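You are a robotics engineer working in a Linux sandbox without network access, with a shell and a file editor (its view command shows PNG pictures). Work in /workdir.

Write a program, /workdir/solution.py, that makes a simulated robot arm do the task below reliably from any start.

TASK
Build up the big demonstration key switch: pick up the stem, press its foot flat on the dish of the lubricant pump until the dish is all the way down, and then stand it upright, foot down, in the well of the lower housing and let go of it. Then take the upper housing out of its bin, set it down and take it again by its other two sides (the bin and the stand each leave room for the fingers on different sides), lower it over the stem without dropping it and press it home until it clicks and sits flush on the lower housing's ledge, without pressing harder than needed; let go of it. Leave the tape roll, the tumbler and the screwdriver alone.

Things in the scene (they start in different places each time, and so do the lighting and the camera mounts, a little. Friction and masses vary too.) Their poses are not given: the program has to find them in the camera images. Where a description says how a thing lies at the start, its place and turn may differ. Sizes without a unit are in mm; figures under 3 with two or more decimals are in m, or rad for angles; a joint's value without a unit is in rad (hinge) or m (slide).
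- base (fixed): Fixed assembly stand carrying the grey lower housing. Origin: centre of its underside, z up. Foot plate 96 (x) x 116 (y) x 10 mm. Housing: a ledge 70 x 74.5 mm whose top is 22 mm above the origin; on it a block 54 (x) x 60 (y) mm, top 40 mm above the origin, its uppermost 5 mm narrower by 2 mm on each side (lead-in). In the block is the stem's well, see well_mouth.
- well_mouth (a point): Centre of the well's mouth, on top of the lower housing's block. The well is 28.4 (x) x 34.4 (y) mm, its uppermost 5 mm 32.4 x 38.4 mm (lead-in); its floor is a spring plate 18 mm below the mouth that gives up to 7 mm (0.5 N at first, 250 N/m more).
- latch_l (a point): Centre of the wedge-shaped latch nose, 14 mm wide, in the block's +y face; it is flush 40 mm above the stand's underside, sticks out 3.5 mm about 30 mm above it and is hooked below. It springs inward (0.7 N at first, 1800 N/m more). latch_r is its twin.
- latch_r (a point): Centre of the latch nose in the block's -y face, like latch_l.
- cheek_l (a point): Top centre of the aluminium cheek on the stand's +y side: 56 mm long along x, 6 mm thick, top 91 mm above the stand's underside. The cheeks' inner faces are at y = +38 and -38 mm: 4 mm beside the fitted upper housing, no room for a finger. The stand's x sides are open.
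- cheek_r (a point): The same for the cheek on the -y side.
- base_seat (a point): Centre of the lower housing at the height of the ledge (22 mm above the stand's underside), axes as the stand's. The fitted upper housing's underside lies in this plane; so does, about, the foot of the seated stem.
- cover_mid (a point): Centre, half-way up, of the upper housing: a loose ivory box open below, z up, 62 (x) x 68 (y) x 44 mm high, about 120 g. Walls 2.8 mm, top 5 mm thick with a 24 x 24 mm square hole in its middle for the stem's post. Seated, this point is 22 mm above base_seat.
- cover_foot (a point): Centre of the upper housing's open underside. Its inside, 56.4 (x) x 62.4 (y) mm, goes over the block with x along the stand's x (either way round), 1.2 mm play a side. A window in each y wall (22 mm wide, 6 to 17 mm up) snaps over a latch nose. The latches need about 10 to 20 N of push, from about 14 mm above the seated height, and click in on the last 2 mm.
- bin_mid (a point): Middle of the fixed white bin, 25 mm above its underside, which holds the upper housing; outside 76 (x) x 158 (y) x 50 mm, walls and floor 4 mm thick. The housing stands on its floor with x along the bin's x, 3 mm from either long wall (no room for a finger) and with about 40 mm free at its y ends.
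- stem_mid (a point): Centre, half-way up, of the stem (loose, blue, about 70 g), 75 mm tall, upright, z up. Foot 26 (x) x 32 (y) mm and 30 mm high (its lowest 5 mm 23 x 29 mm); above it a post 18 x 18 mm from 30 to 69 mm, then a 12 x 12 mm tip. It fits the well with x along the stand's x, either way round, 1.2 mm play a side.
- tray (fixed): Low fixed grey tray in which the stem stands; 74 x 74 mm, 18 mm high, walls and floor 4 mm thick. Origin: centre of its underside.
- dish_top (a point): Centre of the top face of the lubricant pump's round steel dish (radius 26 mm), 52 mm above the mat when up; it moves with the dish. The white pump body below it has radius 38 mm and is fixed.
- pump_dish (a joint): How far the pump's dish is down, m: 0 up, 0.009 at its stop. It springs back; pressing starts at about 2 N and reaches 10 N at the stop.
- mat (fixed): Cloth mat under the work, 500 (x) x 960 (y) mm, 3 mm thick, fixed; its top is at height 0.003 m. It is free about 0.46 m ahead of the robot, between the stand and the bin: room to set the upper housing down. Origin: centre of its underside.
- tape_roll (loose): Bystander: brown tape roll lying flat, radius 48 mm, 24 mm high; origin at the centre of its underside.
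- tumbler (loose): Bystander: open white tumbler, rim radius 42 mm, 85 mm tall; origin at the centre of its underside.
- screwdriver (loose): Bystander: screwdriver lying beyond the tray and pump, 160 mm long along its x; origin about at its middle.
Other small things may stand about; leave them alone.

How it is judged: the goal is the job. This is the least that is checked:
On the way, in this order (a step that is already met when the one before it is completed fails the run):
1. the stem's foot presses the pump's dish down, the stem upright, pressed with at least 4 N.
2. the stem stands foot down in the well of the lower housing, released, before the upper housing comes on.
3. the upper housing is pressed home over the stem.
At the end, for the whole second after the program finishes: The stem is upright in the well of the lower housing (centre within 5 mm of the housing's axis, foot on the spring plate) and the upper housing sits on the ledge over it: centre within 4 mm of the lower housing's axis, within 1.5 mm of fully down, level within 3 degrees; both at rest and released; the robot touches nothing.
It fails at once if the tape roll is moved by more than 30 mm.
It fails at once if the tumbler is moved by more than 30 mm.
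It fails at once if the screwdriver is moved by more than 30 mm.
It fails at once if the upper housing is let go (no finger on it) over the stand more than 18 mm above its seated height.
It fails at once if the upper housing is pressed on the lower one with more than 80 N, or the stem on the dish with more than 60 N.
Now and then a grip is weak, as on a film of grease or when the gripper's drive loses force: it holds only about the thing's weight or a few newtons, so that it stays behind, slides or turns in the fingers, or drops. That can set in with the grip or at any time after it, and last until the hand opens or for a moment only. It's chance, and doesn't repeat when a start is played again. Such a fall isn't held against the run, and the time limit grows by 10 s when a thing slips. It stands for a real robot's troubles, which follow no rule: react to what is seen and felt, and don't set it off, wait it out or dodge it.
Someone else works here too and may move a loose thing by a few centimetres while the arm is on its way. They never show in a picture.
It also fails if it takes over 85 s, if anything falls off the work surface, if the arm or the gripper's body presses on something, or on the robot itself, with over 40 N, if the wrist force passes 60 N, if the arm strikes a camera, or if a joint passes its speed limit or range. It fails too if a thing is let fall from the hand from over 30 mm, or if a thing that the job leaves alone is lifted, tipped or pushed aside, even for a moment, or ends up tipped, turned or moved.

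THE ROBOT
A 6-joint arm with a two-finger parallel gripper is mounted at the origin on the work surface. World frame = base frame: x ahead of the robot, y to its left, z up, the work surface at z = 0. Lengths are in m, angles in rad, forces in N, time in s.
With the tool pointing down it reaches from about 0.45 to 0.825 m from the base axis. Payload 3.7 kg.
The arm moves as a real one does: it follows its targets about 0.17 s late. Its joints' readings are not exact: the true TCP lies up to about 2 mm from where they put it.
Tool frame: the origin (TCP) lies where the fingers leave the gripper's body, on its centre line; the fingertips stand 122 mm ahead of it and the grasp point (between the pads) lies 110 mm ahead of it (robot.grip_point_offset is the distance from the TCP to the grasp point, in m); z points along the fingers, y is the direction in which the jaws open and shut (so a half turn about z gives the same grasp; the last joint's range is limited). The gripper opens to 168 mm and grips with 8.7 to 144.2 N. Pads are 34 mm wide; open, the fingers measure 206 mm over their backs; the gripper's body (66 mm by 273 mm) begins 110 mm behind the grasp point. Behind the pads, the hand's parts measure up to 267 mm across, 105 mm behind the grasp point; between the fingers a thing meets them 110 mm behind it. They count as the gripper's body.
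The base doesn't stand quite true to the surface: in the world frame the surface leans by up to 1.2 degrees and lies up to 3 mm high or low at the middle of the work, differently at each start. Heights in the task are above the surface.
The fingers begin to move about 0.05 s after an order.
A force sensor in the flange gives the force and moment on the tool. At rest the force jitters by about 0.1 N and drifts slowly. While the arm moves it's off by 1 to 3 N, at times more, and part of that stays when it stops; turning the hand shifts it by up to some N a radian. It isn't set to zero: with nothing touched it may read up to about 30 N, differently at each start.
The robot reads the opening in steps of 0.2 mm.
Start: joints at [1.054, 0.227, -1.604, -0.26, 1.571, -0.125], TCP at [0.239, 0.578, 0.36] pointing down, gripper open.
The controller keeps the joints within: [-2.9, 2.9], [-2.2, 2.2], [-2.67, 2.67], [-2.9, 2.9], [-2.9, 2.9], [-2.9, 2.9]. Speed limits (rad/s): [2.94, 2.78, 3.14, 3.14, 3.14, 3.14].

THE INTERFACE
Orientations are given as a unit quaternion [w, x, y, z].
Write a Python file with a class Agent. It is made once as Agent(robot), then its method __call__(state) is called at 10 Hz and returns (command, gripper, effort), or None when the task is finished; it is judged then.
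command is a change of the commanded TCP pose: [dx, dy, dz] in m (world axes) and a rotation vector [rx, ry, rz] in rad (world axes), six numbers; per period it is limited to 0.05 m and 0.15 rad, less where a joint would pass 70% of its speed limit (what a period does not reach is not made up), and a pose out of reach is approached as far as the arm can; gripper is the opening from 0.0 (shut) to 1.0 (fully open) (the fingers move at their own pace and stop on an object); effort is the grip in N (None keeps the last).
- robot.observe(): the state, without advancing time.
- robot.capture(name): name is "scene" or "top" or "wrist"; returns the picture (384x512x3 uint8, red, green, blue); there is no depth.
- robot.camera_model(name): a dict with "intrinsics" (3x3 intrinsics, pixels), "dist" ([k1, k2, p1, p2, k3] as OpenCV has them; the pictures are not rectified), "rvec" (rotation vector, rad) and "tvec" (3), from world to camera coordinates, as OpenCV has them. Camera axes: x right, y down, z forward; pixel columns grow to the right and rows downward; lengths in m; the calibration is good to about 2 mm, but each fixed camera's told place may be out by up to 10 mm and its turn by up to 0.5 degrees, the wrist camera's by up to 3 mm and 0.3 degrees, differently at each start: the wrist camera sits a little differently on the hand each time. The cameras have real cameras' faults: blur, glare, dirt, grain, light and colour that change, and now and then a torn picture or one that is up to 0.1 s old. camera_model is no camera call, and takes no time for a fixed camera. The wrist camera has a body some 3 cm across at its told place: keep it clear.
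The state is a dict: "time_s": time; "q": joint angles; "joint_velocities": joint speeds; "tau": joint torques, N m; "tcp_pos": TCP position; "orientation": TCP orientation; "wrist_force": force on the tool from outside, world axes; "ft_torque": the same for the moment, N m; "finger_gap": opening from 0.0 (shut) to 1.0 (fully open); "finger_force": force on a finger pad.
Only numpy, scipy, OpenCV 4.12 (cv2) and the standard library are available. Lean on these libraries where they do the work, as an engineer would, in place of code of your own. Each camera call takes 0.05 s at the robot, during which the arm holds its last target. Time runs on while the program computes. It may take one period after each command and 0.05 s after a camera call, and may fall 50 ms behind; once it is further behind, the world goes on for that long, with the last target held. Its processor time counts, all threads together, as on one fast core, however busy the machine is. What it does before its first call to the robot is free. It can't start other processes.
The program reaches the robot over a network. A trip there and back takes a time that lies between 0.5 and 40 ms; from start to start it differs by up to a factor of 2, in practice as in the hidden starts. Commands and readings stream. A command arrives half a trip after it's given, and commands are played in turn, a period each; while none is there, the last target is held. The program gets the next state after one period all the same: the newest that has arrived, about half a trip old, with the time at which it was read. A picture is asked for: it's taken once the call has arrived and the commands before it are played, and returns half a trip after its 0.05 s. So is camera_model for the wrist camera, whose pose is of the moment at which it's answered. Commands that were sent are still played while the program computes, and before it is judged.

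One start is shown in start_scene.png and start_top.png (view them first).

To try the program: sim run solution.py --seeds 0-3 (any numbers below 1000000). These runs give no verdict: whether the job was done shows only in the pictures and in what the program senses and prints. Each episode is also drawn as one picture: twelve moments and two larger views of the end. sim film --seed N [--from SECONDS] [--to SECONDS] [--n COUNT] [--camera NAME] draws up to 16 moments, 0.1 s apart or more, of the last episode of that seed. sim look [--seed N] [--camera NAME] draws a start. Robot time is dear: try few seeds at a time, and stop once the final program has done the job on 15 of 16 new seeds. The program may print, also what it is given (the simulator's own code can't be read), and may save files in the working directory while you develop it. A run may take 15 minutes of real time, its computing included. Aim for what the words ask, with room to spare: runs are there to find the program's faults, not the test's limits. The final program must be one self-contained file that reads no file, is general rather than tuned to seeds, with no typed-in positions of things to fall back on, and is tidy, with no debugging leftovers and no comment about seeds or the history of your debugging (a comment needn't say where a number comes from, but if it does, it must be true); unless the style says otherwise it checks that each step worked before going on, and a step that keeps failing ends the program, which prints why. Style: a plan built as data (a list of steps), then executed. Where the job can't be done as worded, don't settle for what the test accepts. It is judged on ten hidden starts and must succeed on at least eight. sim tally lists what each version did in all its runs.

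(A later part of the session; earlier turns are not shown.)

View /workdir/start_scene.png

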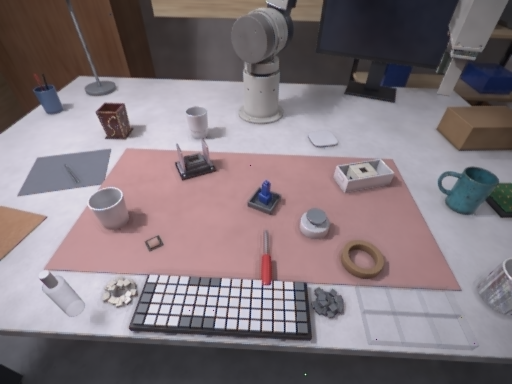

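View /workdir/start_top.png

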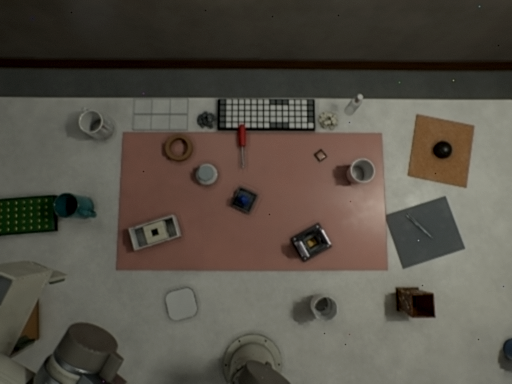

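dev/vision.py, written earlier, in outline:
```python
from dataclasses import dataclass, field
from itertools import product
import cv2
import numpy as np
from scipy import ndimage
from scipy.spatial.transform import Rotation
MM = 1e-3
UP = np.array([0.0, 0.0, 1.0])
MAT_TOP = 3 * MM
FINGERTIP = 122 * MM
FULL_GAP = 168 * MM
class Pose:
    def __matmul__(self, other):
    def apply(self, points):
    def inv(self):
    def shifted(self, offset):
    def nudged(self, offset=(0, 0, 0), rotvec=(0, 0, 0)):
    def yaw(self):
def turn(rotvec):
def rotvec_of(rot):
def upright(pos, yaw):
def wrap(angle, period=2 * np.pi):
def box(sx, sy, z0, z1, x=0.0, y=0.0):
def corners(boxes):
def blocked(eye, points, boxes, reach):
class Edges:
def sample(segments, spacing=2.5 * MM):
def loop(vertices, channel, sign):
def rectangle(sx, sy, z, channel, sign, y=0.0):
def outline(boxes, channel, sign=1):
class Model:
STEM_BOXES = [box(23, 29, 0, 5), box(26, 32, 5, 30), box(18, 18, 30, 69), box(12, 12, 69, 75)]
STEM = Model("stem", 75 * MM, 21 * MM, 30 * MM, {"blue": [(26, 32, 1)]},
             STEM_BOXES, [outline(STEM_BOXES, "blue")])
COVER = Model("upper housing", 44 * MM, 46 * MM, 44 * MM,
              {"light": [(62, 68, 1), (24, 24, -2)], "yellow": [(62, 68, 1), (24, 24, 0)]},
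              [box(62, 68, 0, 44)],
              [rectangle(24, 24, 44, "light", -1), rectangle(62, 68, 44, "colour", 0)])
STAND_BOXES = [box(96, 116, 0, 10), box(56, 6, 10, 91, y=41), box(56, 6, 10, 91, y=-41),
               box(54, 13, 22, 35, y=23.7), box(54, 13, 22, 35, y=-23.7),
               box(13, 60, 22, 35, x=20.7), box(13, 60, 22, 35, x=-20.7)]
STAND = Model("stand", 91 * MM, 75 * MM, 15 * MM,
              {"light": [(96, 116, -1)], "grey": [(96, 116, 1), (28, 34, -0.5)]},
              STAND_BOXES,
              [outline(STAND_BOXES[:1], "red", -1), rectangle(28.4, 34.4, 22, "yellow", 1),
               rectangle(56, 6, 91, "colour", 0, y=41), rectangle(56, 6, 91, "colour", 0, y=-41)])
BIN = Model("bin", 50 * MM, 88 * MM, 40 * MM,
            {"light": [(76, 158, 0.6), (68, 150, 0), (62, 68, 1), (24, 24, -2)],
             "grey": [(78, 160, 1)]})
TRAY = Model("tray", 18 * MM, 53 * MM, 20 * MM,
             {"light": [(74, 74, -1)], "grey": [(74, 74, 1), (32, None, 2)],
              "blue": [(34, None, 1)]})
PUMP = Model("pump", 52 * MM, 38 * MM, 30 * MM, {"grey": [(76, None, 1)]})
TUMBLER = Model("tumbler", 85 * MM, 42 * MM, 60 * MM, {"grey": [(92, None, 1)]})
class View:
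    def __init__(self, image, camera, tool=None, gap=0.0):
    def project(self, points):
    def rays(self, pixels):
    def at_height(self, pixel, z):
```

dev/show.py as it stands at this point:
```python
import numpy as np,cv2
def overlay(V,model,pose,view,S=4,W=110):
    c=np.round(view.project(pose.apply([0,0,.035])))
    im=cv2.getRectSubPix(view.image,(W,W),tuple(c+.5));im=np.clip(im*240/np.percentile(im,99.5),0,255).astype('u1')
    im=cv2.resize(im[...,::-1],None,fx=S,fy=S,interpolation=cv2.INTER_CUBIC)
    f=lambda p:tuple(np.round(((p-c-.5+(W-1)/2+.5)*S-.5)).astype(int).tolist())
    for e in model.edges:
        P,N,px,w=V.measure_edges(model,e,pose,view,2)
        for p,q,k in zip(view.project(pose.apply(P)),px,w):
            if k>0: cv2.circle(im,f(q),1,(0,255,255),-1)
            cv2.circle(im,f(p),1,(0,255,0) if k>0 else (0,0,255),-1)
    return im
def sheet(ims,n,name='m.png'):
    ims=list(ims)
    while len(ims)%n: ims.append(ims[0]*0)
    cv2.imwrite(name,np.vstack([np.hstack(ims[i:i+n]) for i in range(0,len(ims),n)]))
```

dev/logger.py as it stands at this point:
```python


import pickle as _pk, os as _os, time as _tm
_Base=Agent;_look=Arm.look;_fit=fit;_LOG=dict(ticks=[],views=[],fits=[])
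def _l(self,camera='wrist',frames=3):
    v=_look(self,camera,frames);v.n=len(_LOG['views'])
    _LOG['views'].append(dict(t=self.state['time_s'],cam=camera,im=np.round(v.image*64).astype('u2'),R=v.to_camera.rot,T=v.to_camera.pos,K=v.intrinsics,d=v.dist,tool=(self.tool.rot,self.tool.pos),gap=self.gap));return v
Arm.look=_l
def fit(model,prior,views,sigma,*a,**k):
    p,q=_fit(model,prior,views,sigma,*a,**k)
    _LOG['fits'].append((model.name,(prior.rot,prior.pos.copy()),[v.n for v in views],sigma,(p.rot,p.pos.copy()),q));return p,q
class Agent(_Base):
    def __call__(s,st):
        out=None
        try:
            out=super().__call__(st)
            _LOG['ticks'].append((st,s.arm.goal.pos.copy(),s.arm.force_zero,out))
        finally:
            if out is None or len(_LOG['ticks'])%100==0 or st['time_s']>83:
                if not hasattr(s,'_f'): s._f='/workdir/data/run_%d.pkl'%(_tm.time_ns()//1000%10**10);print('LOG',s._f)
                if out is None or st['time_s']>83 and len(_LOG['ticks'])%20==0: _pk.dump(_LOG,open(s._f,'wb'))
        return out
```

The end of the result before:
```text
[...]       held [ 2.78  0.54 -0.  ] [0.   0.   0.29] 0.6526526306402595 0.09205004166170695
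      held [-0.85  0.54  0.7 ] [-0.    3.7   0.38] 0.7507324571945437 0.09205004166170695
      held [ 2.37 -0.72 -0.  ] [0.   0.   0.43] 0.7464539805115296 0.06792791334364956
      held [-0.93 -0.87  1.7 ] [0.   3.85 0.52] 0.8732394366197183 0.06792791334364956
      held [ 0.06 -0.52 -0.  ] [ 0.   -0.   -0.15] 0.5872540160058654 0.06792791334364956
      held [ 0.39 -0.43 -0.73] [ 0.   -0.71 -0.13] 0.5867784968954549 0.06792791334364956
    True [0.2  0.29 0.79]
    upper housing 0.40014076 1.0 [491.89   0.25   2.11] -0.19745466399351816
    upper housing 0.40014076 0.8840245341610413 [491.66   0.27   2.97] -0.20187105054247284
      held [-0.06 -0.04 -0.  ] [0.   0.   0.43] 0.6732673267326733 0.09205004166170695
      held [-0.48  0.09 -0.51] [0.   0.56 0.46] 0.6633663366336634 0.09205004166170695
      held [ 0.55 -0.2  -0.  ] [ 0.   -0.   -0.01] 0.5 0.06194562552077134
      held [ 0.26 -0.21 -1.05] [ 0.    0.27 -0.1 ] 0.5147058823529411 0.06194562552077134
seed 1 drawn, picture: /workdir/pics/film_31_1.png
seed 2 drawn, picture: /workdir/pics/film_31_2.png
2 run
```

```bash
cd /workdir; cat > dev/logger.py <<'E'


import pickle as _pk, time as _tm
_Base=Agent;_look=Arm.look;_fit=fit
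_name='/workdir/data/run_%d.pkl'%(_tm.time_ns()//1000%10**11);_F=open(_name,'wb');print('LOG',_name);_n=[0]
def _w(*a): _pk.dump(a,_F);_F.flush()
def _l(self,camera='wrist',frames=3):
    v=_look(self,camera,frames);v.n=_n[0];_n[0]+=1
    _w('views',dict(t=self.state['time_s'],cam=camera,im=np.round(v.image*64).astype('u2'),R=v.to_camera.rot,T=v.to_camera.pos,K=v.intrinsics,d=v.dist,tool=(self.tool.rot,self.tool.pos),gap=self.gap));return v
Arm.look=_l
def fit(model,prior,views,sigma,*a,**k):
    p,q=_fit(model,prior,views,sigma,*a,**k)
    _w('fits',(model.name,(prior.rot,prior.pos.copy()),[v.n for v in views],sigma,(p.rot,p.pos.copy()),q));return p,q
class Agent(_Base):
    def __call__(s,st):
        out=super().__call__(st)
        _w('ticks',(st,s.arm.goal.pos.copy(),s.arm.force_zero,out))
        return out
E
cat > dev/lg.py <<'E'
import sys;sys.path.insert(0,'/workdir/dev');sys.path.insert(0,'/workdir')
import os,pickle,numpy as np,cv2
if os.path.exists('/workdir/solution.py'): import solution as V
else: import vision as V
from show import *
np.set_printoptions(precision=2,suppress=True,linewidth=170)
MODELS={m.name:m for m in vars(V).values() if isinstance(m,V.Model)}
def load(n):
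    import glob
    f=open(glob.glob('/workdir/data/run_*%s.pkl'%n)[0],'rb');L=dict(ticks=[],views=[],fits=[])
    while True:
        try: r=pickle.load(f)
        except EOFError: break
        if isinstance(r,dict): L=r;break
        L[r[0]].append(r[1])
    vs=[]
    for d in L['views']:
        v=V.View(np.zeros((8,8,3)),dict(rvec=cv2.Rodrigues(d['R'])[0].ravel(),tvec=d['T'],intrinsics=d['K'],dist=d['d']),V.Pose(*d['tool']),d['gap']);v.image=d['im'].astype('f4')/64;v.t=d['t'];v.cam=d['cam'];v.gap=d['gap'];vs.append(v)
    L['views']=vs;return L
def ticks(L,a,b):
    for st,g,z,o in L['ticks']:
        if a<=st['time_s']<=b: print('%.2f'%st['time_s'],g*1e3,(st['tcp_pos']-g)*1e3,st['wrist_force']-z,st['ft_torque']*100,'gap %.1f ff %.1f'%(st['finger_gap']*168,st['finger_force']))
def fits(L,a=0,b=999,name='m.png',lo=0):
    ims={}
    for m,pr,ns,sig,p,q in L['fits']:
        for n in ns:
            v=L['views'][n]
            if a<=v.t<=b and m in MODELS:
                im=overlay(V,MODELS[m],V.Pose(*p),v,S=3);cv2.putText(im,'%d t%.1f q%.2f'%(n,v.t,q),(3,14),0,.5,(255,255,255));ims[n,m]=im
    sheet(ims.values(),6,name)
E
python3 -c "
import sys;sys.path.insert(0,'dev')
from lg import *
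L=load('1676');ticks(L,14.3,17);print();ticks(L,19.5,23);print();ticks(L,45,48);fits(L)"
```

View /workdir/m.png

View /workdir/pics/film_31_1.png

```text
14.35 [645.21  76.43 220.47] [-0.21 -0.83 -0.73] [-0.12 -0.53 -0.16] [ 7.03 29.1  -6.52] gap 17.8 ff 50.0
14.45 [645.21  76.43 219.02] [ 0.17 -0.81  1.4 ] [0. 0. 0.] [ 5.8  30.44 -6.39] gap 17.8 ff 50.0
14.55 [645.21  76.43 217.58] [ 0.07 -0.58  2.83] [-0.39  0.05 -0.53] [ 6.29 32.3  -6.35] gap 17.8 ff 50.0
14.65 [645.21  76.44 216.14] [ 0.05 -0.26  4.24] [0.04 0.16 0.34] [ 6.84 32.67 -6.01] gap 17.8 ff 50.0
14.75 [645.22  76.44 214.69] [0.05 0.03 4.79] [ 0.32 -0.05  0.33] [ 6.65 32.36 -5.86] gap 17.8 ff 50.0
14.85 [645.22  76.44 213.25] [-0.16  0.22  4.17] [-0.21  0.06 -0.59] [ 7.06 31.45 -6.33] gap 17.8 ff 50.0
14.95 [645.22  76.44 211.8 ] [-0.31  0.3   3.58] [-0.44 -0.26 -0.2 ] [ 6.91 32.06 -5.05] gap 17.8 ff 50.0
15.05 [645.22  76.44 210.36] [-0.33  0.31  3.43] [-0.26  0.26  0.08] [ 5.32 31.2  -5.8 ] gap 17.8 ff 50.0
15.15 [645.22  76.44 208.91] [-0.19  0.31  3.63] [-1.37  0.48  2.59] [ 7.04 54.55 -6.59] gap 17.8 ff 50.0
15.25 [645.22  76.44 207.47] [-0.06  0.31  3.81] [-1.92  0.46  3.17] [ 9.01 68.77 -6.93] gap 17.8 ff 50.0
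15.35 [645.22  76.44 206.97] [-0.02  0.32  2.88] [-2.19  0.55  4.78] [ 8.21 84.66 -5.37] gap 17.8 ff 50.0
15.45 [645.22  76.44 206.47] [0.01 0.32 1.93] [-2.04  0.13  6.62] [10.48 96.25 -5.96] gap 17.8 ff 50.0
15.55 [645.22  76.44 205.97] [0.03 0.33 1.26] [-2.51  0.61  7.45] [ 11.43 100.95  -5.13] gap 17.8 ff 50.0
15.65 [645.23  76.44 205.47] [0.05 0.34 1.11] [-3.14  0.68  7.83] [ 12.85 123.86  -5.45] gap 17.8 ff 50.0
15.75 [645.23  76.44 204.97] [0.05 0.34 1.15] [-3.99  0.57  8.31] [ 13.05 139.25  -5.92] gap 17.8 ff 50.0
15.85 [645.23  76.44 204.47] [0.08 0.34 1.25] [-3.81  0.64  8.76] [ 11.31 133.29  -5.07] gap 17.8 ff 50.0
15.95 [645.23  76.44 203.97] [0.1  0.34 1.31] [-3.58  0.53  9.1 ] [ 11.85 139.6   -5.15] gap 17.8 ff 50.0
16.05 [645.23  76.44 203.47] [0.1  0.34 1.35] [-4.11  0.65  9.72] [ 14.55 144.46  -5.3 ] gap 17.8 ff 50.0
16.15 [645.23  76.44 202.97] [0.11 0.34 1.41] [-5.04  0.56 12.16] [ 16.95 170.17  -4.92] gap 17.8 ff 50.0
16.25 [645.23  76.44 204.34] [0.32 0.34 0.  ] [-6.42  0.17 15.64] [  8.97 229.42  -4.98] gap 17.8 ff 50.0
16.35 [645.23  76.44 204.34] [ 0.48  0.34 -0.06] [-7.84  0.1  19.78] [  4.43 286.41  -5.24] gap 17.8 ff 50.1
16.45 [645.23  76.44 204.34] [ 0.5   0.34 -0.06] [-8.34  0.03 19.75] [  4.28 291.26  -5.39] gap 17.8 ff 50.1
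16.55 [645.23  76.44 204.34] [ 0.49  0.34 -0.06] [-7.4  -0.01 19.44] [  3.83 269.91  -5.42] gap 17.8 ff 50.1
16.65 [645.22  76.44 210.7 ] [ 0.45  0.34 -6.39] [-5.99  0.15 17.42] [  5.2  215.67  -6.06] gap 17.8 ff 50.0
16.75 [645.22  76.44 225.86] [  0.42   0.34 -21.54] [-4.43  0.05 17.2 ] [  5.34 167.17  -6.12] gap 17.8 ff 50.0
16.85 [645.22  76.44 243.95] [ -0.09   0.29 -38.69] [ 3.57 -0.28  7.4 ] [  7.25 -79.13  -6.63] gap 17.8 ff 50.0
16.95 [645.21  76.43 259.11] [ -0.98   0.21 -48.06] [ 1.88 -0.66  1.54] [  1.31 -13.97  -6.91] gap 17.8 ff 50.0

19.63 [504.51 174.23 205.92] [-0.48  0.25  1.85] [ 0.25 -0.11 -0.02] [18.88 27.96 -6.8 ] gap 17.8 ff 50.0
19.73 [504.51 174.23 204.74] [-0.45  0.25  3.03] [-0.19 -0.26 -0.13] [18.42 30.69 -6.67] gap 17.8 ff 50.0
19.83 [504.51 174.23 203.56] [0.03 0.34 3.99] [ 0.18 -0.3   0.13] [19.41 27.04 -6.81] gap 17.8 ff 50.0
19.93 [504.51 174.23 202.39] [0.14 0.36 3.79] [ 0.4  -0.21 -0.39] [19.3  26.93 -6.59] gap 17.8 ff 50.0
20.03 [504.51 174.24 201.21] [-0.08  0.32  3.2 ] [-0.03 -0.31  0.19] [19.38 27.95 -7.17] gap 17.8 ff 50.0
20.13 [504.51 174.24 200.03] [-0.17  0.3   3.02] [ 0.02 -0.35 -0.33] [19.56 27.82 -7.67] gap 17.8 ff 50.0
20.23 [504.51 174.24 198.86] [-0.19  0.3   3.05] [ 0.45  0.28 -0.39] [18.86 27.04 -8.06] gap 17.8 ff 50.0
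20.33 [504.51 174.24 197.68] [-0.18  0.24  3.08] [ 0.21 -0.71  0.04] [19.   27.49 -7.61] gap 17.8 ff 50.0
20.43 [504.52 174.24 196.5 ] [-0.11  0.05  3.07] [ 0.01 -0.47 -0.03] [19.07 27.12 -7.17] gap 17.8 ff 50.0
20.53 [504.52 174.24 195.33] [-0.05 -0.12  3.05] [ 0.36 -0.45 -0.47] [18.63 27.71 -7.44] gap 17.8 ff 50.0
20.63 [504.52 174.24 194.15] [ 0.   -0.22  3.04] [0.09 0.16 0.09] [19.16 27.08 -7.18] gap 17.8 ff 50.0
20.73 [504.52 174.24 192.98] [ 0.03 -0.25  3.04] [-0.04 -0.36 -0.2 ] [18.79 27.16 -8.26] gap 17.8 ff 50.0
20.83 [504.52 174.24 191.8 ] [ 0.04 -0.25  3.04] [-0.15 -0.48 -0.02] [19.47 26.69 -7.22] gap 17.8 ff 50.0
20.93 [504.52 174.24 190.62] [ 0.06 -0.25  3.04] [ 0.35 -0.26  0.25] [19.17 26.78 -7.14] gap 17.8 ff 50.0
21.03 [504.52 174.24 189.45] [ 0.07 -0.25  3.04] [0.34 0.41 0.23] [19.13 27.09 -6.8 ] gap 17.8 ff 50.0
21.13 [504.52 174.24 188.27] [ 0.07 -0.25  3.03] [-0.03 -0.25  0.06] [18.48 27.78 -5.79] gap 17.8 ff 50.0
21.23 [504.52 174.25 187.09] [ 0.08 -0.25  3.04] [-0.45  0.38  0.02] [18.61 26.88 -7.46] gap 17.8 ff 50.0
21.33 [504.53 174.25 185.92] [ 0.08 -0.25  3.04] [-0.06  0.12  0.5 ] [18.82 27.42 -6.49] gap 17.8 ff 50.0
21.43 [504.53 174.25 184.74] [ 0.09 -0.25  3.04] [ 0.39 -0.39 -0.12] [18.95 28.11 -7.35] gap 17.8 ff 50.0
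21.53 [504.53 174.25 183.56] [ 0.08 -0.25  3.04] [ 0.3  -0.32  0.19] [18.92 26.34 -7.49] gap 17.8 ff 50.0
21.63 [504.53 174.25 182.39] [ 0.05 -0.17  3.04] [-0.08 -0.43  0.19] [18.51 26.59 -7.31] gap 17.8 ff 50.0
21.73 [504.53 174.25 181.21] [-0.   -0.    3.04] [ 0.07 -0.39  0.7 ] [19.03 26.75 -7.43] gap 17.8 ff 50.0
21.83 [504.53 174.25 180.03] [-0.02  0.13  3.08] [ 0.69 -1.31  0.51] [12.51 29.22 -7.46] gap 17.8 ff 50.0
21.93 [504.53 174.25 178.86] [-0.02  0.2   3.11] [ 0.43 -1.5   1.04] [ 8.66 29.66 -8.  ] gap 17.8 ff 50.0
22.03 [504.53 174.25 177.68] [-0.02  0.22  3.12] [ 0.53 -1.38  1.47] [10.25 30.11 -7.65] gap 17.8 ff 50.0
22.13 [504.54 174.25 176.5 ] [-0.02  0.22  3.13] [ 0.36 -0.85  2.12] [16.23 30.2  -7.76] gap 17.8 ff 50.0
22.23 [504.54 174.25 175.33] [-0.02  0.22  3.14] [ 0.3  -0.42  1.99] [22.05 29.53 -6.41] gap 17.8 ff 50.0
22.33 [504.54 174.25 174.15] [-0.02  0.22  3.15] [ 0.44 -0.08  2.5 ] [29.57 29.46 -7.2 ] gap 17.8 ff 50.0
22.43 [504.54 174.25 176.51] [0.23 0.28 0.  ] [-5.77 -1.35 15.22] [  5.38 213.5   -7.13] gap 17.8 ff 50.0
22.53 [504.54 174.25 179.51] [ 0.7   0.36 -3.35] [-8.66 -2.65 23.41] [-28.89 310.48  -6.46] gap 17.8 ff 50.1
22.63 [504.54 174.25 182.51] [ 0.76  0.37 -6.41] [-9.44 -2.57 24.83] [-31.95 332.23  -6.74] gap 17.8 ff 50.1
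22.73 [504.54 174.25 182.51] [ 0.33  0.27 -5.57] [ 2.36 -0.45  6.84] [ 24.25 -34.5   -7.3 ] gap 17.8 ff 50.0
22.83 [504.54 174.25 182.51] [-0.86  0.04 -4.5 ] [ 1.   -0.2  -0.24] [ 14.93 -35.71  -5.3 ] gap 17.8 ff 50.0
22.93 [504.54 174.25 182.51] [-0.66  0.05 -2.01] [-0.22 -0.9   1.42] [13.25 41.4  -7.27] gap 17.8 ff 50.0

45.01 [491.28  -0.4  150.51] [ 0.47 -0.18 27.48] [-0.26 -0.86  0.05] [ 5.81 30.9  -6.27] gap 92.1 ff 0.0
45.11 [491.27  -0.36 143.64] [ 0.12 -0.1  24.56] [-0.08  0.77  0.07] [ 4.99 32.17 -5.46] gap 92.1 ff 0.0
45.21 [491.26  -0.35 140.97] [-0.23 -0.02 16.93] [-1.49 -0.44  0.73] [ 5.7  31.01 -6.68] gap 92.1 ff 0.0
45.31 [491.26  -0.35 140.97] [-0.65  0.07  7.61] [-0.31  0.55 -0.53] [ 5.12 29.39 -6.25] gap 92.1 ff 0.0
45.41 [491.26  -0.35 140.97] [-1.06  0.16  1.04] [-0.48  0.72 -0.86] [ 5.84 32.9  -6.17] gap 92.1 ff 0.0
45.51 [491.26  -0.35 140.97] [-0.84  0.16 -1.06] [-0.25 -0.04 -0.94] [ 6.02 32.24 -6.47] gap 92.1 ff 0.0
45.61 [491.26  -0.35 140.97] [-0.17  0.09 -0.42] [ 0.12 -0.5   0.3 ] [ 6.46 30.16 -6.59] gap 92.1 ff 0.0
45.71 [491.26  -0.35 140.97] [ 0.05  0.08 -0.15] [ 0.09 -0.39  0.47] [ 5.85 31.04 -6.92] gap 92.1 ff 0.0
45.81 [491.26  -0.35 140.97] [ 0.12  0.07 -0.07] [0.17 0.02 0.23] [ 5.62 32.27 -6.52] gap 92.1 ff 0.0
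45.91 [491.26  -0.35 140.97] [ 0.09  0.07 -0.09] [ 0.04 -0.55  0.01] [ 5.73 32.21 -6.88] gap 92.1 ff 0.0
46.01 [491.26  -0.35 140.97] [-0.01  0.09 -0.17] [0. 0. 0.] [ 6.31 32.58 -6.69] gap 92.1 ff 0.0
46.39 [491.26  -0.35 140.97] [-0.03  0.09 -0.18] [-0.05 -0.08  0.13] [ 6.7  31.31 -6.85] gap 91.5 ff 0.0
46.49 [491.26  -0.35 140.97] [-0.03  0.07 -0.18] [0.01 0.08 0.23] [ 6.03 31.4  -6.92] gap 80.1 ff 0.0
46.59 [491.26  -0.35 140.97] [-0.03  0.07 -0.18] [ 0.06 -0.18 -0.11] [ 6.99 31.52 -6.69] gap 64.8 ff 0.0
46.69 [491.26  -0.35 140.97] [-0.04  0.07 -0.19] [ 0.06  0.09 -0.68] [ 2.26 31.7  -6.16] gap 61.8 ff 50.0
46.79 [491.26  -0.35 146.51] [-0.05  0.07 -5.73] [-1.59  0.26  1.98] [13.23 85.35 -7.24] gap 61.9 ff 37.5
47.17 [491.26  -0.35 160.79] [ -0.13   0.07 -20.18] [1.78 0.09 1.2 ] [ 2.5  -9.78 -6.95] gap 61.9 ff 8.9
47.27 [491.26  -0.35 180.33] [ -1.28   0.26 -39.79] [ 0.08 -0.25 -2.23] [ 3.88 19.31 -6.18] gap 61.9 ff 8.9
47.38 [491.26  -0.35 201.61] [ -2.65   0.48 -55.8 ] [-1.19  0.07 -3.63] [ 5.04 27.54 -7.41] gap 61.9 ff 8.9
47.48 [491.26  -0.35 221.14] [ -2.29   0.43 -61.26] [-1.57  0.34 -1.98] [ 5.07 38.4  -6.05] gap 61.9 ff 8.9
```

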